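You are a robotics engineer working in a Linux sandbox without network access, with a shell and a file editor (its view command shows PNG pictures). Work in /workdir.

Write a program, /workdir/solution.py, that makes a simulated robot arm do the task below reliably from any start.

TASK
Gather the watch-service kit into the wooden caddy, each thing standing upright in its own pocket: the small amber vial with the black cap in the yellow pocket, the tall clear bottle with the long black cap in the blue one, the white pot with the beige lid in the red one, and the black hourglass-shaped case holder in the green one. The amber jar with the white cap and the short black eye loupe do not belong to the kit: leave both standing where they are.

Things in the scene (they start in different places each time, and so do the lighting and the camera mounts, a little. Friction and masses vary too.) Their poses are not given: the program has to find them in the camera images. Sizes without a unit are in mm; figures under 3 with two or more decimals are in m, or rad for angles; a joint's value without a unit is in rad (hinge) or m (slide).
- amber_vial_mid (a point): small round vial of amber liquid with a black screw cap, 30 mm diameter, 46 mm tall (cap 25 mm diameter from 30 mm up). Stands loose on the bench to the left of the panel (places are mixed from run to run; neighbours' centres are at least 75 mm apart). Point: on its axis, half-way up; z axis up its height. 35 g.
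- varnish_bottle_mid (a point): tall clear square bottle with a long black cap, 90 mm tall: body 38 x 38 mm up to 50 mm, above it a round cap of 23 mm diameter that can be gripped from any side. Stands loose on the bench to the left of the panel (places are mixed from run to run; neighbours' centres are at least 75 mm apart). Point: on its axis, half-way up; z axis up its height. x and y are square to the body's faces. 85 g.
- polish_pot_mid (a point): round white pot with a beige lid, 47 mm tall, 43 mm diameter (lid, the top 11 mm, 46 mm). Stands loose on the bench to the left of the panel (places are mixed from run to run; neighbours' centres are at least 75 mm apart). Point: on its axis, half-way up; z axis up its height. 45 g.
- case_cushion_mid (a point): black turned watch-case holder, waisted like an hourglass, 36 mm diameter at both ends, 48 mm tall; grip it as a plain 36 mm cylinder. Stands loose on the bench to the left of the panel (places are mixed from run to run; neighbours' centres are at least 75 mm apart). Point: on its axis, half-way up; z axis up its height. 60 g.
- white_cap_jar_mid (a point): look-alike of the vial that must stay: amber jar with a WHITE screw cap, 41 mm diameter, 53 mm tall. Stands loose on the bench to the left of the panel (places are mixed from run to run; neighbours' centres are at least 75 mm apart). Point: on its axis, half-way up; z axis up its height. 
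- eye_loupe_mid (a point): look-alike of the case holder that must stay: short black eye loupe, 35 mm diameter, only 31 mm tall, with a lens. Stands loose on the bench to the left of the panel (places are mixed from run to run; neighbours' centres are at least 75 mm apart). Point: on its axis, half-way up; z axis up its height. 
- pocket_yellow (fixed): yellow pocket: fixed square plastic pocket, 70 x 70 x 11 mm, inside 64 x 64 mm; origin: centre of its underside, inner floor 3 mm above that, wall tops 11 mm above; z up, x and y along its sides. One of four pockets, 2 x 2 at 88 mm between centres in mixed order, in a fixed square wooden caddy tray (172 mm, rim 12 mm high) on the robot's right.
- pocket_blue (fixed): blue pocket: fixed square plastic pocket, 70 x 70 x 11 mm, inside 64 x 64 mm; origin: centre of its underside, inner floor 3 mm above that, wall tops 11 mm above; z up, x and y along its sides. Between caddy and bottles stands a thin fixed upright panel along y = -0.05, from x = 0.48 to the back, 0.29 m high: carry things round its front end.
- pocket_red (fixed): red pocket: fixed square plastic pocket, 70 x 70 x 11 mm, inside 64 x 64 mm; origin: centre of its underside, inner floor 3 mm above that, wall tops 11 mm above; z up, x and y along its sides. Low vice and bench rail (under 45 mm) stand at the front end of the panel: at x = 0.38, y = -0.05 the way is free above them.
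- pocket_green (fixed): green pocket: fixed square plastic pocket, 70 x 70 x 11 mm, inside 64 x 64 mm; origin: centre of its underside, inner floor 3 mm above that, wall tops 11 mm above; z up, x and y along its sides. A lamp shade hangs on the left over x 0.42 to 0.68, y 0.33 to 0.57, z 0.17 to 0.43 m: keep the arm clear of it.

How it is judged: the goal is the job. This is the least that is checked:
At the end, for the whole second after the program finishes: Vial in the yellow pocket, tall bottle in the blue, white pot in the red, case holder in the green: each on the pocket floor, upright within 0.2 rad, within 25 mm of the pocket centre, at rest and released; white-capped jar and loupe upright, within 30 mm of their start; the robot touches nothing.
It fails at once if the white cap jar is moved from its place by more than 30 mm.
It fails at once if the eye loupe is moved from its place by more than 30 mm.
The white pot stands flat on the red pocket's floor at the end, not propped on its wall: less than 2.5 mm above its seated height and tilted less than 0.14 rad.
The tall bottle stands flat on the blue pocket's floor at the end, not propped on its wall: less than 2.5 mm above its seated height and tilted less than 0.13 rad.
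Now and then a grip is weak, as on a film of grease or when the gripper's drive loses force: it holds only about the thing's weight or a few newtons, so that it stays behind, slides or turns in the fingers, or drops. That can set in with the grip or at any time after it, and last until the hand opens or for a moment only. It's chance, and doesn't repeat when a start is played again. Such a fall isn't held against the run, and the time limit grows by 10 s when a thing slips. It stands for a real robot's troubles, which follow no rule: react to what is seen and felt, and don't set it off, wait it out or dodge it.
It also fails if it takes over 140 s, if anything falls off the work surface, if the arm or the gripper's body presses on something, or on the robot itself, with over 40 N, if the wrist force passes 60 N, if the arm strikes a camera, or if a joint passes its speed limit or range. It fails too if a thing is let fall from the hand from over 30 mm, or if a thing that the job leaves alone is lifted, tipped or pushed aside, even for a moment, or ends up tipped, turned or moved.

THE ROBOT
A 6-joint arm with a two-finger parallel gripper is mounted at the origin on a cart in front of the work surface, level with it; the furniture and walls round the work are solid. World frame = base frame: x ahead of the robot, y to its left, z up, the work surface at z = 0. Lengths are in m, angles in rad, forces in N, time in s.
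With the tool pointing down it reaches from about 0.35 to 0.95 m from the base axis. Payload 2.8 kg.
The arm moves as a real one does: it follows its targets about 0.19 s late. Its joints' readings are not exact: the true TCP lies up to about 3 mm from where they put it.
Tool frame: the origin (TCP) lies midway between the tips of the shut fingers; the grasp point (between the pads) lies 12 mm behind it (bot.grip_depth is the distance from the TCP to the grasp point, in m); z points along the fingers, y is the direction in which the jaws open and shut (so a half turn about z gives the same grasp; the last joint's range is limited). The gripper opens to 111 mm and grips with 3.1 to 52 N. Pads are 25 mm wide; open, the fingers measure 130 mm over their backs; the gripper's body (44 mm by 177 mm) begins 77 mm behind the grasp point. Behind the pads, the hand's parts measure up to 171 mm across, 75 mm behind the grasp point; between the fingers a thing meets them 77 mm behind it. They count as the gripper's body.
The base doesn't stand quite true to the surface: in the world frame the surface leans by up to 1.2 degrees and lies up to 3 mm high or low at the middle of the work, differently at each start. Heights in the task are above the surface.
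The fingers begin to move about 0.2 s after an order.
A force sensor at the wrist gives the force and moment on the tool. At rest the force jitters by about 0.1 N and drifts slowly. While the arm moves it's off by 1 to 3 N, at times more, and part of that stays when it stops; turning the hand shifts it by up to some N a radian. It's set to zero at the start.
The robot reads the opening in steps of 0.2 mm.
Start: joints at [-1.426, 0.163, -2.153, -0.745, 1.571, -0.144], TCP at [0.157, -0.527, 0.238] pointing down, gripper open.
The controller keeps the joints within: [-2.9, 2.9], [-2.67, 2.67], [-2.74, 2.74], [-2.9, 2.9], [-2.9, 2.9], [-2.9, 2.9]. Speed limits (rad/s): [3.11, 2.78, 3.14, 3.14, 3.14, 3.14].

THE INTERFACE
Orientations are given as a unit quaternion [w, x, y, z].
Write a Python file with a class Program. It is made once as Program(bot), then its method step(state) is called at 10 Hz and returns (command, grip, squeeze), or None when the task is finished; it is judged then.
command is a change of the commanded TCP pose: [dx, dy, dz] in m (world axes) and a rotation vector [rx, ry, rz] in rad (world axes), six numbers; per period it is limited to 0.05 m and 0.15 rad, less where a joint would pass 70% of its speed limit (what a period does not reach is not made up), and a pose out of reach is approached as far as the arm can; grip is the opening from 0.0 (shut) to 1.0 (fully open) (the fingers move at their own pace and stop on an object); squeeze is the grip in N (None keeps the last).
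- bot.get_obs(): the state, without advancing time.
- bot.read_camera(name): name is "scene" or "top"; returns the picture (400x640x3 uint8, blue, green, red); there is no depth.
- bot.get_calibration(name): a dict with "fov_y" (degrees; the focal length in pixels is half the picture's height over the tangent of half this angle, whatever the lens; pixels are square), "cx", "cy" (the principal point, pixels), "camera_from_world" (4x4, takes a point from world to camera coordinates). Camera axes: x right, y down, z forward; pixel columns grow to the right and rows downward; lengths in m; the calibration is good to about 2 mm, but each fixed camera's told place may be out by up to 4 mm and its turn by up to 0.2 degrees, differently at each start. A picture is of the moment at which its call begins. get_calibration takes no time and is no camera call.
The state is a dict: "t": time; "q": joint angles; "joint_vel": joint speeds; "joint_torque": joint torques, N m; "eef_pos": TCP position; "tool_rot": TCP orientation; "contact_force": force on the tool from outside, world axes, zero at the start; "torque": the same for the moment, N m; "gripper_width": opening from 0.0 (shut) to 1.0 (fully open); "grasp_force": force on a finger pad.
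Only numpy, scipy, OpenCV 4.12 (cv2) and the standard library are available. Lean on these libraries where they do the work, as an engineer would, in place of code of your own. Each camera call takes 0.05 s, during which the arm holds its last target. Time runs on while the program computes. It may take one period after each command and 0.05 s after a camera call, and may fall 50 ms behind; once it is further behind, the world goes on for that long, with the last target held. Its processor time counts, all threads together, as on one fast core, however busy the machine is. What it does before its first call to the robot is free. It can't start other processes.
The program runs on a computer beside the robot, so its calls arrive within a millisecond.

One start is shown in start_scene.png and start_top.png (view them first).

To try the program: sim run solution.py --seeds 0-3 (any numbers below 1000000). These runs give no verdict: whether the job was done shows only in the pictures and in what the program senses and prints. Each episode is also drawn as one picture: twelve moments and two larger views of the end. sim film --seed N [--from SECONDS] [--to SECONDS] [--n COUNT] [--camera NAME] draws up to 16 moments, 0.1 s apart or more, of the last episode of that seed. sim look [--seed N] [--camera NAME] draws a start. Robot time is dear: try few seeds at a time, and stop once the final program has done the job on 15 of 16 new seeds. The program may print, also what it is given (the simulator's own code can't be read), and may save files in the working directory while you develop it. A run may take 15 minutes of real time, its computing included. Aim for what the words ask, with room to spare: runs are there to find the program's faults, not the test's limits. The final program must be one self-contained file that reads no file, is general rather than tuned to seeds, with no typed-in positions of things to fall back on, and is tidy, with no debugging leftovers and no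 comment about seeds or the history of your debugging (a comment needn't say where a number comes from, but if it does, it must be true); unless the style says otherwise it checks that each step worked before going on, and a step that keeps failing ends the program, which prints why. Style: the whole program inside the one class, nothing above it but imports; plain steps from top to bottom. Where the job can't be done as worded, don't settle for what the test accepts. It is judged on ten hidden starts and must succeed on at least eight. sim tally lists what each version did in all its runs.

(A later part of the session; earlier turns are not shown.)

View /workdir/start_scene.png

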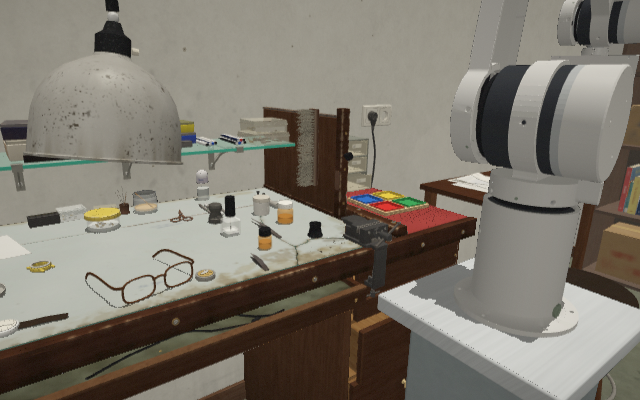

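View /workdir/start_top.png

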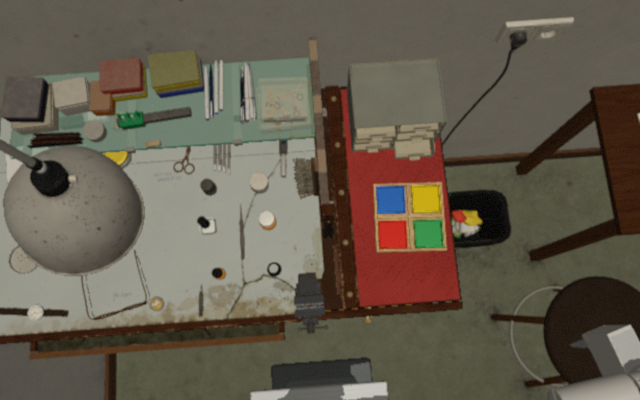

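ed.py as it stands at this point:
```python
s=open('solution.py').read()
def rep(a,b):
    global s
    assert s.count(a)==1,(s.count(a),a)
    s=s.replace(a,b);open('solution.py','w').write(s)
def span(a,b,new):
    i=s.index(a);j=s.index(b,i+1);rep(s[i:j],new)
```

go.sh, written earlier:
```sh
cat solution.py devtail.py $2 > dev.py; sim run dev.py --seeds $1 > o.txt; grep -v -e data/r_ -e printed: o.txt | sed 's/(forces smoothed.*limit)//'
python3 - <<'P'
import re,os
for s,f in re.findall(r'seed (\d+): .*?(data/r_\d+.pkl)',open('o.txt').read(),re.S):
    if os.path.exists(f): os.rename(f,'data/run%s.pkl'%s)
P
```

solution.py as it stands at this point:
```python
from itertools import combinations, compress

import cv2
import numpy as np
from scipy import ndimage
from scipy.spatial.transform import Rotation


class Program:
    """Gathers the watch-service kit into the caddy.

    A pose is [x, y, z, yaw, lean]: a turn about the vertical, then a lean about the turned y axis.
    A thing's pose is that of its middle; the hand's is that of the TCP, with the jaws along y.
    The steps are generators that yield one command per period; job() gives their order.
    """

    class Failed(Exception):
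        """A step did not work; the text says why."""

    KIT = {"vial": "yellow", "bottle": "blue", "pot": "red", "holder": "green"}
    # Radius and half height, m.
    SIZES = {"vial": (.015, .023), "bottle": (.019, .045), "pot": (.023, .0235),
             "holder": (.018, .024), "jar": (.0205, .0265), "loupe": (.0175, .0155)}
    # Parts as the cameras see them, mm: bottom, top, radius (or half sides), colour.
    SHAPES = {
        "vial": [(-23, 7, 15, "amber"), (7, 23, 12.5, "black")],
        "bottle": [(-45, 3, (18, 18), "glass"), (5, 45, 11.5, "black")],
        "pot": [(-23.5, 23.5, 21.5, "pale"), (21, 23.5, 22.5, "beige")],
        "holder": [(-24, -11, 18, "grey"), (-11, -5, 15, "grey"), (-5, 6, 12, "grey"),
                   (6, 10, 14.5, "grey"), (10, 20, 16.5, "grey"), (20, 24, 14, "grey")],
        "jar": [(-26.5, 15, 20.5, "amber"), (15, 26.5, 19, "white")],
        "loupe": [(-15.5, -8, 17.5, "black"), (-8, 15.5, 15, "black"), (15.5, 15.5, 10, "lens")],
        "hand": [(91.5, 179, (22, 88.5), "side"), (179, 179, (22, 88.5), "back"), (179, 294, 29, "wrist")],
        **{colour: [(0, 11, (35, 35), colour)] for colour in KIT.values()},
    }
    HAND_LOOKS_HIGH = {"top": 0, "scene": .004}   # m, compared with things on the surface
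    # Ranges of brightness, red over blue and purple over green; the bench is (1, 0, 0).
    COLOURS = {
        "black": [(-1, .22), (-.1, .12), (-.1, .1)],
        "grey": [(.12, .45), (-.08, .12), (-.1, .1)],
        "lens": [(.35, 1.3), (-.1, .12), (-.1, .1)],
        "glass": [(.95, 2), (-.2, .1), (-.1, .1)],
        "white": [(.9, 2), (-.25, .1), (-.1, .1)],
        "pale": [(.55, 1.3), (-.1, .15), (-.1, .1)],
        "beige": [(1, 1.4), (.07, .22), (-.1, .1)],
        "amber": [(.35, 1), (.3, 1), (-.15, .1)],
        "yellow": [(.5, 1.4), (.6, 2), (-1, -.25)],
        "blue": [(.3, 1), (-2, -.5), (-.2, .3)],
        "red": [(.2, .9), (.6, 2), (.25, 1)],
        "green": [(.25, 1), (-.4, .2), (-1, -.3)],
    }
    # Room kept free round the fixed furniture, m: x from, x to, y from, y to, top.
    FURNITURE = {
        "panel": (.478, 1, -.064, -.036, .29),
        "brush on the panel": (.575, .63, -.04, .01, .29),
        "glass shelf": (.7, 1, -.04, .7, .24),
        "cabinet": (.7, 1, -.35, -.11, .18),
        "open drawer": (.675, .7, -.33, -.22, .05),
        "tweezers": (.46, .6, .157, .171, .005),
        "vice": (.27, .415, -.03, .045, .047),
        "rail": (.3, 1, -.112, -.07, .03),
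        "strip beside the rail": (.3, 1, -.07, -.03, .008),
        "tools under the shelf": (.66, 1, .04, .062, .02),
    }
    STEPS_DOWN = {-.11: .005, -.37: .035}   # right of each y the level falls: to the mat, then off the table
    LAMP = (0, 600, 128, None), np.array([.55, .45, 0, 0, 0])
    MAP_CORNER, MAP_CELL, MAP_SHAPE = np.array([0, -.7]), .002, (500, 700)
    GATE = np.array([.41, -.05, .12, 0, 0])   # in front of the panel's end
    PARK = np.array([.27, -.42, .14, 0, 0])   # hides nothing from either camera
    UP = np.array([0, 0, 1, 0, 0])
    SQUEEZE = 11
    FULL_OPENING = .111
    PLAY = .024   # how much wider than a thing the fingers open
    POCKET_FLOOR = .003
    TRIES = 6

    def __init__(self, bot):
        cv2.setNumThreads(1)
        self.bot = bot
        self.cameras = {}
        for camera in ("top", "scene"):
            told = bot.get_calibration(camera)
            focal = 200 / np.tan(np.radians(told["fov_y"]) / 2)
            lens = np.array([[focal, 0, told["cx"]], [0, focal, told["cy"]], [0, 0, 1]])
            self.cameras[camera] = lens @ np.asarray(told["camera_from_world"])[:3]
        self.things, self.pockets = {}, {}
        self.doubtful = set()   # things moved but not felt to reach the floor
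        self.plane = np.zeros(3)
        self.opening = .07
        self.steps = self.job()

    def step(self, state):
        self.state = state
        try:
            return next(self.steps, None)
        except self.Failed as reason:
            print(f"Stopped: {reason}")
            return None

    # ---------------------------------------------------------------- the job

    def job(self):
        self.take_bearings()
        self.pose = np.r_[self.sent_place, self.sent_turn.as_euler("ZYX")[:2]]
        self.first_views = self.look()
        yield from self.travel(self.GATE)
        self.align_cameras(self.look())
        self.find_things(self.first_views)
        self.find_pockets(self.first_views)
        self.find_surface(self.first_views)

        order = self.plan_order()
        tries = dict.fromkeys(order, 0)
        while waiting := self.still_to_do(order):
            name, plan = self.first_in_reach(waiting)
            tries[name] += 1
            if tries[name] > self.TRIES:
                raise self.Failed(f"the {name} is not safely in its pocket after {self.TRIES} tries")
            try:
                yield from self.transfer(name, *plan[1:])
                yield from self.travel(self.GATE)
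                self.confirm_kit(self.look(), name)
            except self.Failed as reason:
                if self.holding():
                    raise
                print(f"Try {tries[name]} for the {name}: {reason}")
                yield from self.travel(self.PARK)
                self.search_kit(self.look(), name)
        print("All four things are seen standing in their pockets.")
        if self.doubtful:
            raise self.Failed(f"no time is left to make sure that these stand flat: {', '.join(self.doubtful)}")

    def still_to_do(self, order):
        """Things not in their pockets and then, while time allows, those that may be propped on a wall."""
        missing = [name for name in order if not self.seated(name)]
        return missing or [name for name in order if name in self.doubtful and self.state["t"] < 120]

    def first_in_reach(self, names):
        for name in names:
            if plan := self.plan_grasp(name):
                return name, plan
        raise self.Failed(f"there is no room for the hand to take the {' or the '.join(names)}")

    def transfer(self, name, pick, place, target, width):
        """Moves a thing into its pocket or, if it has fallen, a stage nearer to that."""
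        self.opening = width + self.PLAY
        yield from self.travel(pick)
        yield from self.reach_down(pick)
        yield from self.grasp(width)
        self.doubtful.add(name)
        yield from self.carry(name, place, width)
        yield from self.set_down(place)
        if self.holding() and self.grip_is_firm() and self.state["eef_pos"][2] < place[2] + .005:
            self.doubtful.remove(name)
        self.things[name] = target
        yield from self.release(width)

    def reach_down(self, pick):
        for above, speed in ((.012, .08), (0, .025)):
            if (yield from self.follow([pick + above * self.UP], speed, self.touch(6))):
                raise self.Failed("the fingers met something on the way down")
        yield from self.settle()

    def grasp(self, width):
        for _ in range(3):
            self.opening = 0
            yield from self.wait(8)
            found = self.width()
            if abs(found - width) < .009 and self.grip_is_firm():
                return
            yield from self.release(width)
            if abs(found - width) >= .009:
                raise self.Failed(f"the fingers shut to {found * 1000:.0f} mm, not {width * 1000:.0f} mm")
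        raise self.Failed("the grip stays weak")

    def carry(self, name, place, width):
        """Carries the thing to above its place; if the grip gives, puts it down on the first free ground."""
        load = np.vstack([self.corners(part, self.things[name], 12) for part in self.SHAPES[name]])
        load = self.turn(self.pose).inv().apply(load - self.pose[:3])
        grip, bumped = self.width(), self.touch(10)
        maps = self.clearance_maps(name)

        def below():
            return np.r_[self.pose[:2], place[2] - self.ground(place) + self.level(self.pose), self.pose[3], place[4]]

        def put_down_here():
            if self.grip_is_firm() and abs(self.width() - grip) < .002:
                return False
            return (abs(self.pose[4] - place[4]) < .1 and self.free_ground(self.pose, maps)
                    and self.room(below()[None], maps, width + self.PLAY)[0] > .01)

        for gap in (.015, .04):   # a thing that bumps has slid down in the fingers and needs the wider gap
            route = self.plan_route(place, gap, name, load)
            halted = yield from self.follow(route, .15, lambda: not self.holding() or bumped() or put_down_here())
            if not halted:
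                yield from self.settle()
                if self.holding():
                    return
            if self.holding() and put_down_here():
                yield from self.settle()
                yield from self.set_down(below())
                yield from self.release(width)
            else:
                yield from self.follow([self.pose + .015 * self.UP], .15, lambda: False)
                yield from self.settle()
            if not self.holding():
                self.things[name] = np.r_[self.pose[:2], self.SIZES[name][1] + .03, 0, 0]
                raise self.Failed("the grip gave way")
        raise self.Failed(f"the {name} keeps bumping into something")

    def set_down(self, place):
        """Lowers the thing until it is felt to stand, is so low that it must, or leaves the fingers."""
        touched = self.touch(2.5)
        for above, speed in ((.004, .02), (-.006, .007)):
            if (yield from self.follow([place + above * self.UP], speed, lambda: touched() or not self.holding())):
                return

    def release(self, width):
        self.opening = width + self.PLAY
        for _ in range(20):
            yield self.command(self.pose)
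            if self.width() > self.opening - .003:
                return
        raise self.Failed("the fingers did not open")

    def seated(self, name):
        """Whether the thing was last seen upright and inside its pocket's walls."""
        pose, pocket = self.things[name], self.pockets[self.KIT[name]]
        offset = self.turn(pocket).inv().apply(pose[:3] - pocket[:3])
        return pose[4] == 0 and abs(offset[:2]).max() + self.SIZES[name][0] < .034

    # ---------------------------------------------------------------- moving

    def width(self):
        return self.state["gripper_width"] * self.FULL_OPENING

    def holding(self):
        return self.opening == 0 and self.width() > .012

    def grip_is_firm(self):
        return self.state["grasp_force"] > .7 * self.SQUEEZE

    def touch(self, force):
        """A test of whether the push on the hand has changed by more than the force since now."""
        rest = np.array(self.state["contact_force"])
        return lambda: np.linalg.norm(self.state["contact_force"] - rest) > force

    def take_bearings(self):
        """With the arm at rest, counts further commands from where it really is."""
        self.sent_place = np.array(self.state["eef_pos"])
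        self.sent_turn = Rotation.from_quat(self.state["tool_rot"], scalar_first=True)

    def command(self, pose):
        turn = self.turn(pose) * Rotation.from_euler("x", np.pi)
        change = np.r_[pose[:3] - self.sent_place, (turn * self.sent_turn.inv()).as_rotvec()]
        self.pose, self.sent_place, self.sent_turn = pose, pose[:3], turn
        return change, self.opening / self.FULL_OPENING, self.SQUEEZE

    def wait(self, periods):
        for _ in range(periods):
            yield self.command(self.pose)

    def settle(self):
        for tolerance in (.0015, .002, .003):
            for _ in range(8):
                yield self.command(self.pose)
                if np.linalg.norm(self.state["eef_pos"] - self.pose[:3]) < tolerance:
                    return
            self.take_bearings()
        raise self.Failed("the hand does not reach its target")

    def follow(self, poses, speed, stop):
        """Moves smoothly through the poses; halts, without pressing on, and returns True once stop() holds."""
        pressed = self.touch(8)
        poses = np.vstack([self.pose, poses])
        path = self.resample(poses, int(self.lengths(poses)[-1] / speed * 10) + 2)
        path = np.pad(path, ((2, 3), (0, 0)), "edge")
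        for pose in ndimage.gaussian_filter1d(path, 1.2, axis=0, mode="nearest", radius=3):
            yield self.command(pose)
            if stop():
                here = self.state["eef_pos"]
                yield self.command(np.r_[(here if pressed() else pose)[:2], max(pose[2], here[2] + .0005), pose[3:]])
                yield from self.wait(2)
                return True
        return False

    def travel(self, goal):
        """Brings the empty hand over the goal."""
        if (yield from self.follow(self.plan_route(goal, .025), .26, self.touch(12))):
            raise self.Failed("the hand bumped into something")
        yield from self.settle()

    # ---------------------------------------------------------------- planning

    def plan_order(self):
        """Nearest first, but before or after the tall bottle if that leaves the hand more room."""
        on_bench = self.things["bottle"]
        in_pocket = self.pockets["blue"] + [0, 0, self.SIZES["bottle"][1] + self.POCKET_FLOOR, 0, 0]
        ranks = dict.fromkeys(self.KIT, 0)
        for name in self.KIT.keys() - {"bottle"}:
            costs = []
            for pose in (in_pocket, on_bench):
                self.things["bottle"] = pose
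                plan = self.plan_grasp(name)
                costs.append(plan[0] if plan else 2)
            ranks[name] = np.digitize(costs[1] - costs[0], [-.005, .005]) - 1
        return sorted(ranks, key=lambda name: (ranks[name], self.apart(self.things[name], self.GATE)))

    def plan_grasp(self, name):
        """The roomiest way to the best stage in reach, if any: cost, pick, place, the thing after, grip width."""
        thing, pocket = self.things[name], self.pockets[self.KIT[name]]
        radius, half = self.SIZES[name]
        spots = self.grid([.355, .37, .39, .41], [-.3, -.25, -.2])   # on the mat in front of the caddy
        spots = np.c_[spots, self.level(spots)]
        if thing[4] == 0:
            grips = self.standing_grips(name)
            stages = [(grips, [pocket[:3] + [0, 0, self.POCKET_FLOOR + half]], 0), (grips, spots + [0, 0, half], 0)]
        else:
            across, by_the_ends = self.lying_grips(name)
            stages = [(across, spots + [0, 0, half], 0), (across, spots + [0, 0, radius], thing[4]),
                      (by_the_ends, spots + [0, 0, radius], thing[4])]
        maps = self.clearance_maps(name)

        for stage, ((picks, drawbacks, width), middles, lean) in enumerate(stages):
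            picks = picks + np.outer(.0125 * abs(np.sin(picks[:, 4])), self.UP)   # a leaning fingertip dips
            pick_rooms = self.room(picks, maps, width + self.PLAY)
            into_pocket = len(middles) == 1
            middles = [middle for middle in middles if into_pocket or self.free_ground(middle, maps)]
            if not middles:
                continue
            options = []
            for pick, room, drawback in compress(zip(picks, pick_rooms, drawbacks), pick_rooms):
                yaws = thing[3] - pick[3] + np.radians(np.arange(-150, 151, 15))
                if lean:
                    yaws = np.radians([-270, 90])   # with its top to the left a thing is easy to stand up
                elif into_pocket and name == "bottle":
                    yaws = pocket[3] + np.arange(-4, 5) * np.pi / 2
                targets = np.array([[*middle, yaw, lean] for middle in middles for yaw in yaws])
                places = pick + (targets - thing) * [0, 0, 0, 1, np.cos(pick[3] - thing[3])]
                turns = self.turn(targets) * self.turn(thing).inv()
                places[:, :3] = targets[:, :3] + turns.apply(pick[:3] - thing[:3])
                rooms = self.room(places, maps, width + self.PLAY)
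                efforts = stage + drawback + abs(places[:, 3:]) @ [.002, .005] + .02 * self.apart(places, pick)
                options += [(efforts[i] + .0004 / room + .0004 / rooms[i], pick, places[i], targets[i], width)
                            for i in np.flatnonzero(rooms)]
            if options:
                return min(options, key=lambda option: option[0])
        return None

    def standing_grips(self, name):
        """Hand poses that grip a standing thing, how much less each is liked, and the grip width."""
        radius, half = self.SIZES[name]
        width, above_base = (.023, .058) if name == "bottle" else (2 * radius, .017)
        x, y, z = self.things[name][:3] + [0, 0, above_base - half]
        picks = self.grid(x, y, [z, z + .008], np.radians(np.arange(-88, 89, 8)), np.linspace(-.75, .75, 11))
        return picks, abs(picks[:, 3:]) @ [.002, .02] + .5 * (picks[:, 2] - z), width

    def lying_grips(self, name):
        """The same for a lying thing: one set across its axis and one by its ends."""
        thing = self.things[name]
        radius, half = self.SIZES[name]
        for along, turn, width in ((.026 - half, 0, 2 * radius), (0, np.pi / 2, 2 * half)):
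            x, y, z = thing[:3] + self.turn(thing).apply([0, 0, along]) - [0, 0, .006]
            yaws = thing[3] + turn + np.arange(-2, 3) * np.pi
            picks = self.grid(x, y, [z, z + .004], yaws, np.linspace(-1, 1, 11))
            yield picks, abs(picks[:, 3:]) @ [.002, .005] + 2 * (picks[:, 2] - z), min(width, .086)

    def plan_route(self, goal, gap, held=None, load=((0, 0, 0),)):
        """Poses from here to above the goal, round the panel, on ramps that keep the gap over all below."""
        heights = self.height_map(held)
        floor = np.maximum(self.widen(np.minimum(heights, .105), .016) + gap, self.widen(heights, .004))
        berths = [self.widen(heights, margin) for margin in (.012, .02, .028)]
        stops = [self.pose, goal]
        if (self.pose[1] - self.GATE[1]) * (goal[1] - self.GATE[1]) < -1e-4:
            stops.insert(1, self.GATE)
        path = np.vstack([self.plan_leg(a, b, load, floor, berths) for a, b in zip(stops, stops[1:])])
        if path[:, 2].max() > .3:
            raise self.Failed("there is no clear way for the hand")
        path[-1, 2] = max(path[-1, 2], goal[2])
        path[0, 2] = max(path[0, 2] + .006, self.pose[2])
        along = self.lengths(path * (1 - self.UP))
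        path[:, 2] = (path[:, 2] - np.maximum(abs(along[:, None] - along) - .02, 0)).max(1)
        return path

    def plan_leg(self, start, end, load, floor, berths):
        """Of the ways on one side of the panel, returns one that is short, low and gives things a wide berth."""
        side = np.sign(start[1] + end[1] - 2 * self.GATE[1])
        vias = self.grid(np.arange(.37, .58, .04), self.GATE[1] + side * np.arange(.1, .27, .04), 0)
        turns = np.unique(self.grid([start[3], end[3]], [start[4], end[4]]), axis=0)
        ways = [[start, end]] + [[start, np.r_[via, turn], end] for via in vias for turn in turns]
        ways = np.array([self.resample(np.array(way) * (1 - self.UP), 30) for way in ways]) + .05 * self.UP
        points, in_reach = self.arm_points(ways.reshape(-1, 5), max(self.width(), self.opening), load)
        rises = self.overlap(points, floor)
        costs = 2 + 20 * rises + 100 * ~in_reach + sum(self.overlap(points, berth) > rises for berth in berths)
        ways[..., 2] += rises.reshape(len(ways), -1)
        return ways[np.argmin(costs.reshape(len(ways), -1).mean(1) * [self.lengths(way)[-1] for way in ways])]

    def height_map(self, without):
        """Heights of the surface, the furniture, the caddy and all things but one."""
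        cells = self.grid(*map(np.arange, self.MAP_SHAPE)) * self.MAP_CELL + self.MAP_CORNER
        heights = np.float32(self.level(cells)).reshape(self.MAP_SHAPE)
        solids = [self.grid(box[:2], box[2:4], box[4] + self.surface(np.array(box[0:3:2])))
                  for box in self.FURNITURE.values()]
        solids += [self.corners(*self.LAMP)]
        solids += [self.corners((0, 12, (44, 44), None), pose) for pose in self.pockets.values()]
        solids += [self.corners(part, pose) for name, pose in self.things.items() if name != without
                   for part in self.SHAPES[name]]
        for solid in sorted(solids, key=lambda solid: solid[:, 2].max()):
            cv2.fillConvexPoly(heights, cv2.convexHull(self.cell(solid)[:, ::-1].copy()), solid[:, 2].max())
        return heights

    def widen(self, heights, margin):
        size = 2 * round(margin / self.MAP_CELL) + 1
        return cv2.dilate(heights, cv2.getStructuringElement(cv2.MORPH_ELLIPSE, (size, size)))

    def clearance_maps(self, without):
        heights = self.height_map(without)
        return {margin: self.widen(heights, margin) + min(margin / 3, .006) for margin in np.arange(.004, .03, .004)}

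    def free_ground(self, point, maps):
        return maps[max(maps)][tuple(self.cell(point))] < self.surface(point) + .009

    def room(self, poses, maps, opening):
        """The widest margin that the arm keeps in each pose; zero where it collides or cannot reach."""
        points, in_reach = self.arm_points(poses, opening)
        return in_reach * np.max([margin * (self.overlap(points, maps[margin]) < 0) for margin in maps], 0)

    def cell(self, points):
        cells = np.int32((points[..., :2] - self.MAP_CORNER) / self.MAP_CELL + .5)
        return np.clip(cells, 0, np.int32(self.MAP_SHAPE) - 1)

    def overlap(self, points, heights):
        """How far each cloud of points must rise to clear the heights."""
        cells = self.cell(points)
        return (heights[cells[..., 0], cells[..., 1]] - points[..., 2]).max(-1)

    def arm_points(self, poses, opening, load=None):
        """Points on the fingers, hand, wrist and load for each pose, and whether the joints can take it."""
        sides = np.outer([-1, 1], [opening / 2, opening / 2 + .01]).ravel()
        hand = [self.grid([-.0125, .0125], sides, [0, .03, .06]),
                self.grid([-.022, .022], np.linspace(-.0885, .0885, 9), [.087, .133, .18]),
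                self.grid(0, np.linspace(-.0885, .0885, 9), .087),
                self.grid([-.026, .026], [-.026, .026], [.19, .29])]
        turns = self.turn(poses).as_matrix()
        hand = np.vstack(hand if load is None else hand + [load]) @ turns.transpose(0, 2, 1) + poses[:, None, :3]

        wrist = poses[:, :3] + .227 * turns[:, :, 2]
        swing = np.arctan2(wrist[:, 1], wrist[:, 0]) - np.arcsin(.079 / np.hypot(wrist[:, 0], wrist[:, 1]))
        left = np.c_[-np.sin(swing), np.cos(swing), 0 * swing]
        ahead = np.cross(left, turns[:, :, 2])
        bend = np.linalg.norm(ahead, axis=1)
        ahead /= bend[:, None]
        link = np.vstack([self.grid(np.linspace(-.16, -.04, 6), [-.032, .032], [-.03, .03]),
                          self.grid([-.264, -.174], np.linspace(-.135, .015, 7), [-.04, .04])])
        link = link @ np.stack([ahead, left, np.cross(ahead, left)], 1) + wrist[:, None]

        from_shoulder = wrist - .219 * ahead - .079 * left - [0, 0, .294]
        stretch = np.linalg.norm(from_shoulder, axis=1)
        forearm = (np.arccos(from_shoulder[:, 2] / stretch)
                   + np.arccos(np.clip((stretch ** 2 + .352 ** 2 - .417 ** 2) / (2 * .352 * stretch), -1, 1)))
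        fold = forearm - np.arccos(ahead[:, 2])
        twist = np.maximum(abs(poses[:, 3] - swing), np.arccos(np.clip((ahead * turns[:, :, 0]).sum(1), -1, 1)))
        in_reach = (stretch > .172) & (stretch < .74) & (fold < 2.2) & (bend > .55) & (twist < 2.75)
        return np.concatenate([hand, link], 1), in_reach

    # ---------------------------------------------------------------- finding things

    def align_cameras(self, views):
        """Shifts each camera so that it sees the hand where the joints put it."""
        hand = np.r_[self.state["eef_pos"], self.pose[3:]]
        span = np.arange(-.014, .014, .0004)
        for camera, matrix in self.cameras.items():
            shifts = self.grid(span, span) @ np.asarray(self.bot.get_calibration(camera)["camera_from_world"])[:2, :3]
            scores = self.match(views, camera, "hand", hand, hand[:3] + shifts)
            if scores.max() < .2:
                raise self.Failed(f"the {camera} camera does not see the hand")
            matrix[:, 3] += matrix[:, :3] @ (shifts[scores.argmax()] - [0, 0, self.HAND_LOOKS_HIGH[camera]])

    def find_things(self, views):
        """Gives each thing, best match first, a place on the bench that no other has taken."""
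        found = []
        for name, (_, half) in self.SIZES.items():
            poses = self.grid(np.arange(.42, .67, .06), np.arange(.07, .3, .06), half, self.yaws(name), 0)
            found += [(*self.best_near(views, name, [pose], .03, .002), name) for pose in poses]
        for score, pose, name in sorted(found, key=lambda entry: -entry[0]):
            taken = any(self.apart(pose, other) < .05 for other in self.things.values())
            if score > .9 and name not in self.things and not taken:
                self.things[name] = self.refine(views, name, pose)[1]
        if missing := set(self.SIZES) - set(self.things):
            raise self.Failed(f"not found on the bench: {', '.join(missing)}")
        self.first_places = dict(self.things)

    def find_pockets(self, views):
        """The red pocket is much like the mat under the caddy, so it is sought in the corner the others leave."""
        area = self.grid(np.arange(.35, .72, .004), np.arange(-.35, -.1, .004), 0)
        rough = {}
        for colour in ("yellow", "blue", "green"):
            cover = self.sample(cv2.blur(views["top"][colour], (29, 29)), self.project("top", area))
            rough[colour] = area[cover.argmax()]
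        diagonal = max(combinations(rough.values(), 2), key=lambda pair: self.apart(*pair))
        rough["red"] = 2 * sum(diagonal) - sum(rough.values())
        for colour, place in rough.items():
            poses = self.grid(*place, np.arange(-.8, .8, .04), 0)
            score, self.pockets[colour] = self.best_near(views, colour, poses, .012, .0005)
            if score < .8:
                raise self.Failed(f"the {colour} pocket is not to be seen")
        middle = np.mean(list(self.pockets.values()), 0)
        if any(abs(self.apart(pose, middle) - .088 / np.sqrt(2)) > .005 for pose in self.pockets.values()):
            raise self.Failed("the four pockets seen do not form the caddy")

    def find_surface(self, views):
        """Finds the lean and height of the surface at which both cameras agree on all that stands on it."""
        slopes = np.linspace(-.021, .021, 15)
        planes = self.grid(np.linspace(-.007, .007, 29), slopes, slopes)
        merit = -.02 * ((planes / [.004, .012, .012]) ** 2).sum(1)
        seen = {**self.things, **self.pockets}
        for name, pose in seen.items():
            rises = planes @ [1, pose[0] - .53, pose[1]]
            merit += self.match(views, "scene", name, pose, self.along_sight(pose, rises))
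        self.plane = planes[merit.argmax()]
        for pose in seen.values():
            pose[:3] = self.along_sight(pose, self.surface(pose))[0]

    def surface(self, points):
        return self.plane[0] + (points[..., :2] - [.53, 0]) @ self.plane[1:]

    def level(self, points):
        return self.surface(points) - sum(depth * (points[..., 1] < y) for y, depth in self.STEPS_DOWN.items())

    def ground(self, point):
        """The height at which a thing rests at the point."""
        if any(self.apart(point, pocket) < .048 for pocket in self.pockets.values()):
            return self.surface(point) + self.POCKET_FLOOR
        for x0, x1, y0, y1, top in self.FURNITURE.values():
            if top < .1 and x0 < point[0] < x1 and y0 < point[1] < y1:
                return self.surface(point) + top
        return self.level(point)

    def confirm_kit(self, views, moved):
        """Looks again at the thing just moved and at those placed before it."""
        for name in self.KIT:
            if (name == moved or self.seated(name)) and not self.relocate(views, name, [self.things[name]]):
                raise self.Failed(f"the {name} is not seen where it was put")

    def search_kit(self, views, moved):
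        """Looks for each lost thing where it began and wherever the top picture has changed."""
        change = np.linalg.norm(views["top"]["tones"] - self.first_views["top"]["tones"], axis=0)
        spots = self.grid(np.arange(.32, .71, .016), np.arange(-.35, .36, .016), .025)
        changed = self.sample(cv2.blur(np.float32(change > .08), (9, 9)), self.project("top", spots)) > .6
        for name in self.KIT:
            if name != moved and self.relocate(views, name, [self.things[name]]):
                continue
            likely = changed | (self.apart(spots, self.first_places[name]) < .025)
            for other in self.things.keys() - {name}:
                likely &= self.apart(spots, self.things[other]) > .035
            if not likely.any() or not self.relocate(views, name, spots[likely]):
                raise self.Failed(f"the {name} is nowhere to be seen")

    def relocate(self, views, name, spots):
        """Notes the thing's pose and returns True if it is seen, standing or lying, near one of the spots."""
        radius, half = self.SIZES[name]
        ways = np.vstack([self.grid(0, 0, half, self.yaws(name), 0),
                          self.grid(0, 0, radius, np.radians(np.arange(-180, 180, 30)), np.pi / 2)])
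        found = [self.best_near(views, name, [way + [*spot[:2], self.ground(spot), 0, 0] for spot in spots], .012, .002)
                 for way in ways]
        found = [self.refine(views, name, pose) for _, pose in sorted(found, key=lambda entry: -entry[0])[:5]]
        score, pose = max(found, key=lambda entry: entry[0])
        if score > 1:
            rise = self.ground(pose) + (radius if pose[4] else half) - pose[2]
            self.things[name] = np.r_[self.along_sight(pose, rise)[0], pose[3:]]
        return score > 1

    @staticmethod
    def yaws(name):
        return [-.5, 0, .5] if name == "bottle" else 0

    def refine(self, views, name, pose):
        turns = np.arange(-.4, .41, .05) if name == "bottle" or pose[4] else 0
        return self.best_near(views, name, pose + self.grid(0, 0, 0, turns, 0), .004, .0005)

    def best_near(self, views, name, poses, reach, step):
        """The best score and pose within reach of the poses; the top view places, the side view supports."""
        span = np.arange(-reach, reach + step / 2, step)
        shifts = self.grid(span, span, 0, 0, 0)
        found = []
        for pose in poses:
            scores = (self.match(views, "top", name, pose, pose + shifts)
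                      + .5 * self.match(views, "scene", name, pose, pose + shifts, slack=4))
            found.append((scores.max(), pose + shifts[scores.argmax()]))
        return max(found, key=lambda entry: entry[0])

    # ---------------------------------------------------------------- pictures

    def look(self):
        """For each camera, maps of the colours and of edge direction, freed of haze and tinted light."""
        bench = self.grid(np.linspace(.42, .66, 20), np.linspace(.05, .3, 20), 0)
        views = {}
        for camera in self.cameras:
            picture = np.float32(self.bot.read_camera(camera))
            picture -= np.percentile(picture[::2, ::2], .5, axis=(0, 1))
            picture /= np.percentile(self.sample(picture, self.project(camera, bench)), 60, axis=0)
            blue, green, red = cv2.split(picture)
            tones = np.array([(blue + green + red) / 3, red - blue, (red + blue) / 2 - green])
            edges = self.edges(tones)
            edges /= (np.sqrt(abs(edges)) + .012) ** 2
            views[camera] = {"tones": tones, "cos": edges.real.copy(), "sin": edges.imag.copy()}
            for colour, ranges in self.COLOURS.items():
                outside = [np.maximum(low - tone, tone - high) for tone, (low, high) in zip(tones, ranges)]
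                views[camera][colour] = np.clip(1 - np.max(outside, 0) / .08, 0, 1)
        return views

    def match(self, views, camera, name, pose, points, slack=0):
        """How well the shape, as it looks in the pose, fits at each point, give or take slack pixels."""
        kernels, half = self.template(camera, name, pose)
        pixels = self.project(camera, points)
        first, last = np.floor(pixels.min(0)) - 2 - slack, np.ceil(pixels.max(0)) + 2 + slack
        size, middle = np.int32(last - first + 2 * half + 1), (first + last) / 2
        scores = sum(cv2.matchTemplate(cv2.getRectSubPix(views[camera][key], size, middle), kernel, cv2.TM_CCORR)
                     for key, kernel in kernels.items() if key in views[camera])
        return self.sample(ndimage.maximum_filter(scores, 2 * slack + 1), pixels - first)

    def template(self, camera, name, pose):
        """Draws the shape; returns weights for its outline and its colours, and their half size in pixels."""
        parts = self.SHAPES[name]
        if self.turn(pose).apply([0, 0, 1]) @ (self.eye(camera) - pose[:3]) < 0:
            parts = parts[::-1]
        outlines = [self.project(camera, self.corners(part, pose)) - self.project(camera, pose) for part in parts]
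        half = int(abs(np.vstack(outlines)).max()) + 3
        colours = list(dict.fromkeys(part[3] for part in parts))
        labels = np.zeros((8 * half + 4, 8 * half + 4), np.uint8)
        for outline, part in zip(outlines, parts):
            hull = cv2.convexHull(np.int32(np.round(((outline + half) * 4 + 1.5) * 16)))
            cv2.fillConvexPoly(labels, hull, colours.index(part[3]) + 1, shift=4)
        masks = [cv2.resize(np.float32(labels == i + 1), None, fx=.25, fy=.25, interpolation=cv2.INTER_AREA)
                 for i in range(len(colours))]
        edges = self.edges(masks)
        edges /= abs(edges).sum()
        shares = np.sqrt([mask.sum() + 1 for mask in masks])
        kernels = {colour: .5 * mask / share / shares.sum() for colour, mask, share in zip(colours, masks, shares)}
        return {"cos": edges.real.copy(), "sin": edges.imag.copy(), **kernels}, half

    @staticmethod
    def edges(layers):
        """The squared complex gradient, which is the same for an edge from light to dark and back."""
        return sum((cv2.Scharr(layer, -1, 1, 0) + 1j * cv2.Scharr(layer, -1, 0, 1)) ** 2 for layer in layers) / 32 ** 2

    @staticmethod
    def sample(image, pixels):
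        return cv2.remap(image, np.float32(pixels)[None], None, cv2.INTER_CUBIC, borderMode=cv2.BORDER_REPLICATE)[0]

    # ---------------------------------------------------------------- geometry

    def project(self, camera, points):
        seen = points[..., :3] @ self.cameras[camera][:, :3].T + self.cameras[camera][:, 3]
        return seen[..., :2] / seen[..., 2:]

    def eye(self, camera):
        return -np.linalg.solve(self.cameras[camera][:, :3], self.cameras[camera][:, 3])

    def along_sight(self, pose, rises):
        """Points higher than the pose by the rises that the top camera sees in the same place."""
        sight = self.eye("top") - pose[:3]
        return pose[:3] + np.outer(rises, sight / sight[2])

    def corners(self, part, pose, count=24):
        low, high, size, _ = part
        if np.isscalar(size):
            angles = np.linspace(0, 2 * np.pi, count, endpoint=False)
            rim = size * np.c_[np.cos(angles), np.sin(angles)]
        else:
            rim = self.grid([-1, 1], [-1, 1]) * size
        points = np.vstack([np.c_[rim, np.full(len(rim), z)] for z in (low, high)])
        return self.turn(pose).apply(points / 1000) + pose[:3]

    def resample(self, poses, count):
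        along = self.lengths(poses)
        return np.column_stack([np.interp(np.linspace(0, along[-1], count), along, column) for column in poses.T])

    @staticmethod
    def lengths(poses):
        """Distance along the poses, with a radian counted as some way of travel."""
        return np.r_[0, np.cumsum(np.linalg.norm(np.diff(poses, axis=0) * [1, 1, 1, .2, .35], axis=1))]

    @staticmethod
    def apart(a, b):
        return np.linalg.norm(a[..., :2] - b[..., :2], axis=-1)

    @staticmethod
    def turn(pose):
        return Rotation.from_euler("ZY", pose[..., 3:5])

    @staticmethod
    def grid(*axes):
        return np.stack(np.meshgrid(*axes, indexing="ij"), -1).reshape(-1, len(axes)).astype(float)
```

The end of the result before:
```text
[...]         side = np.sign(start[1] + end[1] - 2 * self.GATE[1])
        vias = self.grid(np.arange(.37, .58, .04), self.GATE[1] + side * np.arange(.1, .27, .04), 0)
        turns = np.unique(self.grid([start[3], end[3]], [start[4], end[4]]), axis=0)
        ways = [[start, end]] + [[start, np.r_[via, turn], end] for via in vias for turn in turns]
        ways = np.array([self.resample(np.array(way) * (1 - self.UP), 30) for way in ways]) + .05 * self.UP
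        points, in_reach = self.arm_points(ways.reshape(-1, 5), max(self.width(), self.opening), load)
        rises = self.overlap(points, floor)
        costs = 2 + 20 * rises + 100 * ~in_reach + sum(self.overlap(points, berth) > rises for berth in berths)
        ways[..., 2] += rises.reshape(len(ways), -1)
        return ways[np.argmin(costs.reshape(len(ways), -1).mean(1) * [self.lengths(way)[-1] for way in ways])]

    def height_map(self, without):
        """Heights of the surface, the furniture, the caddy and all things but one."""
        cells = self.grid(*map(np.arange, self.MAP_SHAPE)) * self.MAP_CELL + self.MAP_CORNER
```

```bash
cd /workdir; python3 - <<'E'
from ed import rep,span
import ed
rep('''        self.doubtful.add(name)
        yield from self.carry(name, place, width)
''','''        self.doubtful.add(name)
        yield from self.lift(name)
        yield from self.carry(name, place, width)
''')
span('    def grasp','    def carry','''    def grasp(self, width):
        for _ in range(3):
            self.opening = 0
            yield from self.wait(8)
            found = self.width()
            fits = abs(found - width) < .009
            if fits and self.grip_is_firm():
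                return
            yield from self.release(width)
            if not fits:
                raise self.Failed(f"the fingers shut to {found * 1000:.0f} mm, not {width * 1000:.0f} mm")
            print("The grip is weak; gripping again.")
        raise self.Failed("the grip stays weak")

    def lift(self, name):
        """Lifts straight up, so far that the fingers shut if the thing stays behind."""
        rise = .036 * self.UP
        yield from self.follow([self.pose + rise], .08)
        yield from self.wait(2)
        if not self.holding():
            raise self.Failed("it stayed behind")
        self.things[name] = self.things[name] + rise

''')
rep('speed, stop):','speed, stop=lambda: False):');rep('.15, lambda: False)','.15)')
rep('(.015, .04):','(.015, .04, .04):')
span('        touched = self.touch(2.5)','    def release','''        for above, speed, touched in ((.004, .02, self.touch(4)), (-.006, .007, self.touch(2.5))):
            yield from self.follow([place + above * self.UP], speed, lambda: touched() or not self.holding())
            if touched() or not self.holding():
                return

''')
rep('''        radius, half = self.SIZES[name]
        width, above_base = (.023, .058) if name == "bottle" else (2 * radius, .017)
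        x, y, z = self.things[name][:3] + [0, 0, above_base - half]''','''        width, above_base = self.GRIPS[name]
        x, y, z = self.things[name][:3] + [0, 0, above_base - self.SIZES[name][1]]''')
rep('    # Parts as the','    # Width where a standing thing is gripped, and height of the fingertips above its base, m.\n    GRIPS = {"vial": (.03, .017), "bottle": (.023, .058), "pot": (.046, .02), "holder": (.036, .019)}\n    # Parts as the')
rep('not felt to reach the floor','not known to have reached the floor')
rep('if score > .9 and','if score > self.GOOD_MATCH and');rep('if score > 1:','if score > self.GOOD_MATCH:');rep('return score > 1','return score > self.GOOD_MATCH')
rep('    TRIES = 6\n','    GOOD_MATCH = .9\n    TRIES = 6\n')
rep('''                yield from self.settle()
                yield from self.set_down(below())''','''                yield from self.settle()
                yield from self.set_down(below())''')
E
dr(){ sed "s/__DROPS__/$2/" drop.py > d_.py; bash go.sh $1 d_.py; }
dr 102 "{'pot':-0.10,'vial':0.07}" | grep -v shift; sed -n '/def height_map/,/def look/p' solution.py; awk 'length>120' solution.py
```

```text
seed 102: ran (130.9 s, 10.6 s of it while the program computed)
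  peaks : {'wrist_N': 18.61, 'joint_speed': 0.49}
    4.0 plane [-0.0005 -0.009   0.012 ]
    4.0 pot cost 0.037 [0.437 0.08  0.021 0.559 0.   ] [ 0.451 -0.286  0.02   0.     0.   ]
    15.8   LETGO pot [ 0.4199 -0.1073  0.0694  0.      0.    ]
    Try 1 for the pot: the grip gave way
    20.5   FOUND pot [ 0.337  -0.159   0.0173 -1.6944  1.5708] 1.8246243
    20.5 pot cost 0.040 [ 0.337 -0.161  0.018  1.447 -0.6  ] [ 0.356 -0.2    0.02   0.     0.971]
    39.0   down dz -3.6 w 43.8 gf 11.0
    42.6   seen 1.47 [-7.   1.5]
    42.6 pot cost 0.031 [ 0.348 -0.198  0.014  0.     0.   ] [ 0.451 -0.286  0.02   0.     0.   ]
    54.6   down dz 0.9 w 45.1 gf 11.0
    57.2   seen 1.73 [ 1.5 -1. ]
    57.2 vial cost 0.035 [0.539 0.122 0.018 0.    0.   ] [ 0.543 -0.202  0.017  0.     0.   ]
    65.7   LETGO vial [0.4448 0.0694 0.0774 0.     0.    ]
    Try 1 for the vial: the grip gave way
    70.5   FOUND vial [0.403  0.0755 0.0165 2.568  1.5708] 1.745172
    70.5 vial cost 2.061 [0.403 0.075 0.018 0.997 0.6  ] [ 0.355 -0.2    0.01   0.     0.6  ]
    89.7   down dz -1.4 w 45.8 gf 11.1
    92.7   seen 1.68 [1.  0.5]
    92.7 vial cost 0.083 [ 0.356 -0.197  0.003 -1.521  0.   ] [ 0.355 -0.294  0.018 -1.571  1.571]
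    108.7   down dz -4.0 w 28.5 gf 10.8
    113.5   seen 1.58 [0.5 2.5]
    113.5 vial cost 0.033 [ 0.355 -0.297  0.01   0.     0.   ] [ 0.543 -0.202  0.017  0.     0.   ]
    126.3   down dz 1.8 w 28.1 gf 11.0
    129.1   seen 1.54 [0.  0.5]
    All four things are seen standing in their pockets.
seed 102 drawn, picture: /workdir/pics/film_47_102.png
1 run
    def height_map(self, without):
        """Heights of the surface, the furniture, the caddy and all things but one."""
        cells = self.grid(*map(np.arange, self.MAP_SHAPE)) * self.MAP_CELL + self.MAP_CORNER
        heights = np.float32(self.level(cells)).reshape(self.MAP_SHAPE)
        solids = [self.grid(box[:2], box[2:4], box[4] + self.surface(np.array(box[0:3:2])))
                  for box in self.FURNITURE.values()]
        solids += [self.corners(*self.LAMP)]
        solids += [self.corners((0, 12, (44, 44), None), pose) for pose in self.pockets.values()]
        solids += [self.corners(part, pose) for name, pose in self.things.items() if name != without
                   for part in self.SHAPES[name]]
        for solid in sorted(solids, key=lambda solid: solid[:, 2].max()):
            cv2.fillConvexPoly(heights, cv2.convexHull(self.cell(solid)[:, ::-1].copy()), solid[:, 2].max())
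        return heights

    def widen(self, heights, margin):
        size = 2 * round(margin / self.MAP_CELL) + 1
        return cv2.dilate(heights, cv2.getStructuringElement(cv2.MORPH_ELLIPSE, (size, size)))

    def clearance_maps(self, without):
        heights = self.height_map(without)
        return {margin: self.widen(heights, margin) + min(margin / 3, .006) for margin in np.arange(.004, .03, .004)}

    def free_ground(self, point, maps):
        return maps[max(maps)][tuple(self.cell(point))] < self.surface(point) + .009

    def room(self, poses, maps, opening):
        """The widest margin that the arm keeps in each pose; zero where it collides or cannot reach."""
        points, in_reach = self.arm_points(poses, opening)
        return in_reach * np.max([margin * (self.overlap(points, maps[margin]) < 0) for margin in maps], 0)

    def cell(self, points):
        cells = np.int32((points[..., :2] - self.MAP_CORNER) / self.MAP_CELL + .5)
        return np.clip(cells, 0, np.int32(self.MAP_SHAPE) - 1)

    def overlap(self, points, heights):
        """How far each cloud of points must rise to clear the heights."""
        cells = self.cell(points)
        return (heights[cells[..., 0], cells[..., 1]] - points[..., 2]).max(-1)

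    def arm_points(self, poses, opening, load=None):
        """Points on the fingers, hand, wrist and load for each pose, and whether the joints can take it."""
        sides = np.outer([-1, 1], [opening / 2, opening / 2 + .01]).ravel()
        hand = [self.grid([-.0125, .0125], sides, [0, .03, .06]),
                self.grid([-.022, .022], np.linspace(-.0885, .0885, 9), [.087, .133, .18]),
                self.grid(0, np.linspace(-.0885, .0885, 9), .087),
                self.grid([-.026, .026], [-.026, .026], [.19, .29])]
        turns = self.turn(poses).as_matrix()
        hand = np.vstack(hand if load is None else hand + [load]) @ turns.transpose(0, 2, 1) + poses[:, None, :3]

        wrist = poses[:, :3] + .227 * turns[:, :, 2]
        swing = np.arctan2(wrist[:, 1], wrist[:, 0]) - np.arcsin(.079 / np.hypot(wrist[:, 0], wrist[:, 1]))
        left = np.c_[-np.sin(swing), np.cos(swing), 0 * swing]
        ahead = np.cross(left, turns[:, :, 2])
        bend = np.linalg.norm(ahead, axis=1)
        ahead /= bend[:, None]
        link = np.vstack([self.grid(np.linspace(-.16, -.04, 6), [-.032, .032], [-.03, .03]),
                          self.grid([-.264, -.174], np.linspace(-.135, .015, 7), [-.04, .04])])
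        link = link @ np.stack([ahead, left, np.cross(ahead, left)], 1) + wrist[:, None]

        from_shoulder = wrist - .219 * ahead - .079 * left - [0, 0, .294]
        stretch = np.linalg.norm(from_shoulder, axis=1)
        forearm = (np.arccos(from_shoulder[:, 2] / stretch)
                   + np.arccos(np.clip((stretch ** 2 + .352 ** 2 - .417 ** 2) / (2 * .352 * stretch), -1, 1)))
        fold = forearm - np.arccos(ahead[:, 2])
        twist = np.maximum(abs(poses[:, 3] - swing), np.arccos(np.clip((ahead * turns[:, :, 0]).sum(1), -1, 1)))
        in_reach = (stretch > .172) & (stretch < .74) & (fold < 2.2) & (bend > .55) & (twist < 2.75)
        return np.concatenate([hand, link], 1), in_reach

    # ---------------------------------------------------------------- finding things

    def align_cameras(self, views):
        """Shifts each camera so that it sees the hand where the joints put it."""
        hand = np.r_[self.state["eef_pos"], self.pose[3:]]
        span = np.arange(-.014, .014, .0004)
        for camera, matrix in self.cameras.items():
            shifts = self.grid(span, span) @ np.asarray(self.bot.get_calibration(camera)["camera_from_world"])[:2, :3]
            scores = self.match(views, camera, "hand", hand, hand[:3] + shifts)
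            if scores.max() < .2:
                raise self.Failed(f"the {camera} camera does not see the hand")
            matrix[:, 3] += matrix[:, :3] @ (shifts[scores.argmax()] - [0, 0, self.HAND_LOOKS_HIGH[camera]])

    def find_things(self, views):
        """Gives each thing, best match first, a place on the bench that no other has taken."""
        found = []
        for name, (_, half) in self.SIZES.items():
            poses = self.grid(np.arange(.42, .67, .06), np.arange(.07, .3, .06), half, self.yaws(name), 0)
            found += [(*self.best_near(views, name, [pose], .03, .002), name) for pose in poses]
        for score, pose, name in sorted(found, key=lambda entry: -entry[0]):
            taken = any(self.apart(pose, other) < .05 for other in self.things.values())
            if score > self.GOOD_MATCH and name not in self.things and not taken:
                self.things[name] = self.refine(views, name, pose)[1]
        if missing := set(self.SIZES) - set(self.things):
            raise self.Failed(f"not found on the bench: {', '.join(missing)}")
        self.first_places = dict(self.things)

    def find_pockets(self, views):
        """The red pocket is much like the mat under the caddy, so it is sought in the corner the others leave."""
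        area = self.grid(np.arange(.35, .72, .004), np.arange(-.35, -.1, .004), 0)
        rough = {}
        for colour in ("yellow", "blue", "green"):
            cover = self.sample(cv2.blur(views["top"][colour], (29, 29)), self.project("top", area))
            rough[colour] = area[cover.argmax()]
        diagonal = max(combinations(rough.values(), 2), key=lambda pair: self.apart(*pair))
        rough["red"] = 2 * sum(diagonal) - sum(rough.values())
        for colour, place in rough.items():
            poses = self.grid(*place, np.arange(-.8, .8, .04), 0)
            score, self.pockets[colour] = self.best_near(views, colour, poses, .012, .0005)
            if score < .8:
                raise self.Failed(f"the {colour} pocket is not to be seen")
        middle = np.mean(list(self.pockets.values()), 0)
        if any(abs(self.apart(pose, middle) - .088 / np.sqrt(2)) > .005 for pose in self.pockets.values()):
            raise self.Failed("the four pockets seen do not form the caddy")

    def find_surface(self, views):
        """Finds the lean and height of the surface at which both cameras agree on all that stands on it."""
        slopes = np.linspace(-.021, .021, 15)
        planes = self.grid(np.linspace(-.007, .007, 29), slopes, slopes)
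        merit = -.02 * ((planes / [.004, .012, .012]) ** 2).sum(1)
        seen = {**self.things, **self.pockets}
        for name, pose in seen.items():
            rises = planes @ [1, pose[0] - .53, pose[1]]
            merit += self.match(views, "scene", name, pose, self.along_sight(pose, rises))
        self.plane = planes[merit.argmax()]
        for pose in seen.values():
            pose[:3] = self.along_sight(pose, self.surface(pose))[0]

    def surface(self, points):
        return self.plane[0] + (points[..., :2] - [.53, 0]) @ self.plane[1:]

    def level(self, points):
        return self.surface(points) - sum(depth * (points[..., 1] < y) for y, depth in self.STEPS_DOWN.items())

    def ground(self, point):
        """The height at which a thing rests at the point."""
        if any(self.apart(point, pocket) < .048 for pocket in self.pockets.values()):
            return self.surface(point) + self.POCKET_FLOOR
        for x0, x1, y0, y1, top in self.FURNITURE.values():
            if top < .1 and x0 < point[0] < x1 and y0 < point[1] < y1:
                return self.surface(point) + top
        return self.level(point)

    def confirm_kit(self, views, moved):
        """Looks again at the thing just moved and at those placed before it."""
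        for name in self.KIT:
            if (name == moved or self.seated(name)) and not self.relocate(views, name, [self.things[name]]):
                raise self.Failed(f"the {name} is not seen where it was put")

    def search_kit(self, views, moved):
        """Looks for each lost thing where it began and wherever the top picture has changed."""
        change = np.linalg.norm(views["top"]["tones"] - self.first_views["top"]["tones"], axis=0)
        spots = self.grid(np.arange(.32, .71, .016), np.arange(-.35, .36, .016), .025)
        changed = self.sample(cv2.blur(np.float32(change > .08), (9, 9)), self.project("top", spots)) > .6
        for name in self.KIT:
            if name != moved and self.relocate(views, name, [self.things[name]]):
                continue
            likely = changed | (self.apart(spots, self.first_places[name]) < .025)
            for other in self.things.keys() - {name}:
                likely &= self.apart(spots, self.things[other]) > .035
            if not likely.any() or not self.relocate(views, name, spots[likely]):
                raise self.Failed(f"the {name} is nowhere to be seen")

    def relocate(self, views, name, spots):
        """Notes the thing's pose and returns True if it is seen, standing or lying, near one of the spots."""
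        radius, half = self.SIZES[name]
        ways = np.vstack([self.grid(0, 0, half, self.yaws(name), 0),
                          self.grid(0, 0, radius, np.radians(np.arange(-180, 180, 30)), np.pi / 2)])
        found = [self.best_near(views, name, [way + [*spot[:2], self.ground(spot), 0, 0] for spot in spots], .012, .002)
                 for way in ways]
        found = [self.refine(views, name, pose) for _, pose in sorted(found, key=lambda entry: -entry[0])[:5]]
        score, pose = max(found, key=lambda entry: entry[0])
        if score > self.GOOD_MATCH:
            rise = self.ground(pose) + (radius if pose[4] else half) - pose[2]
            self.things[name] = np.r_[self.along_sight(pose, rise)[0], pose[3:]]
        return score > self.GOOD_MATCH

    @staticmethod
    def yaws(name):
        return [-.5, 0, .5] if name == "bottle" else 0

    def refine(self, views, name, pose):
        turns = np.arange(-.4, .41, .05) if name == "bottle" or pose[4] else 0
        return self.best_near(views, name, pose + self.grid(0, 0, 0, turns, 0), .004, .0005)

    def best_near(self, views, name, poses, reach, step):
        """The best score and pose within reach of the poses; the top view places, the side view supports."""
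        span = np.arange(-reach, reach + step / 2, step)
        shifts = self.grid(span, span, 0, 0, 0)
        found = []
        for pose in poses:
            scores = (self.match(views, "top", name, pose, pose + shifts)
                      + .5 * self.match(views, "scene", name, pose, pose + shifts, slack=4))
            found.append((scores.max(), pose + shifts[scores.argmax()]))
        return max(found, key=lambda entry: entry[0])

    # ---------------------------------------------------------------- pictures

    def look(self):
```

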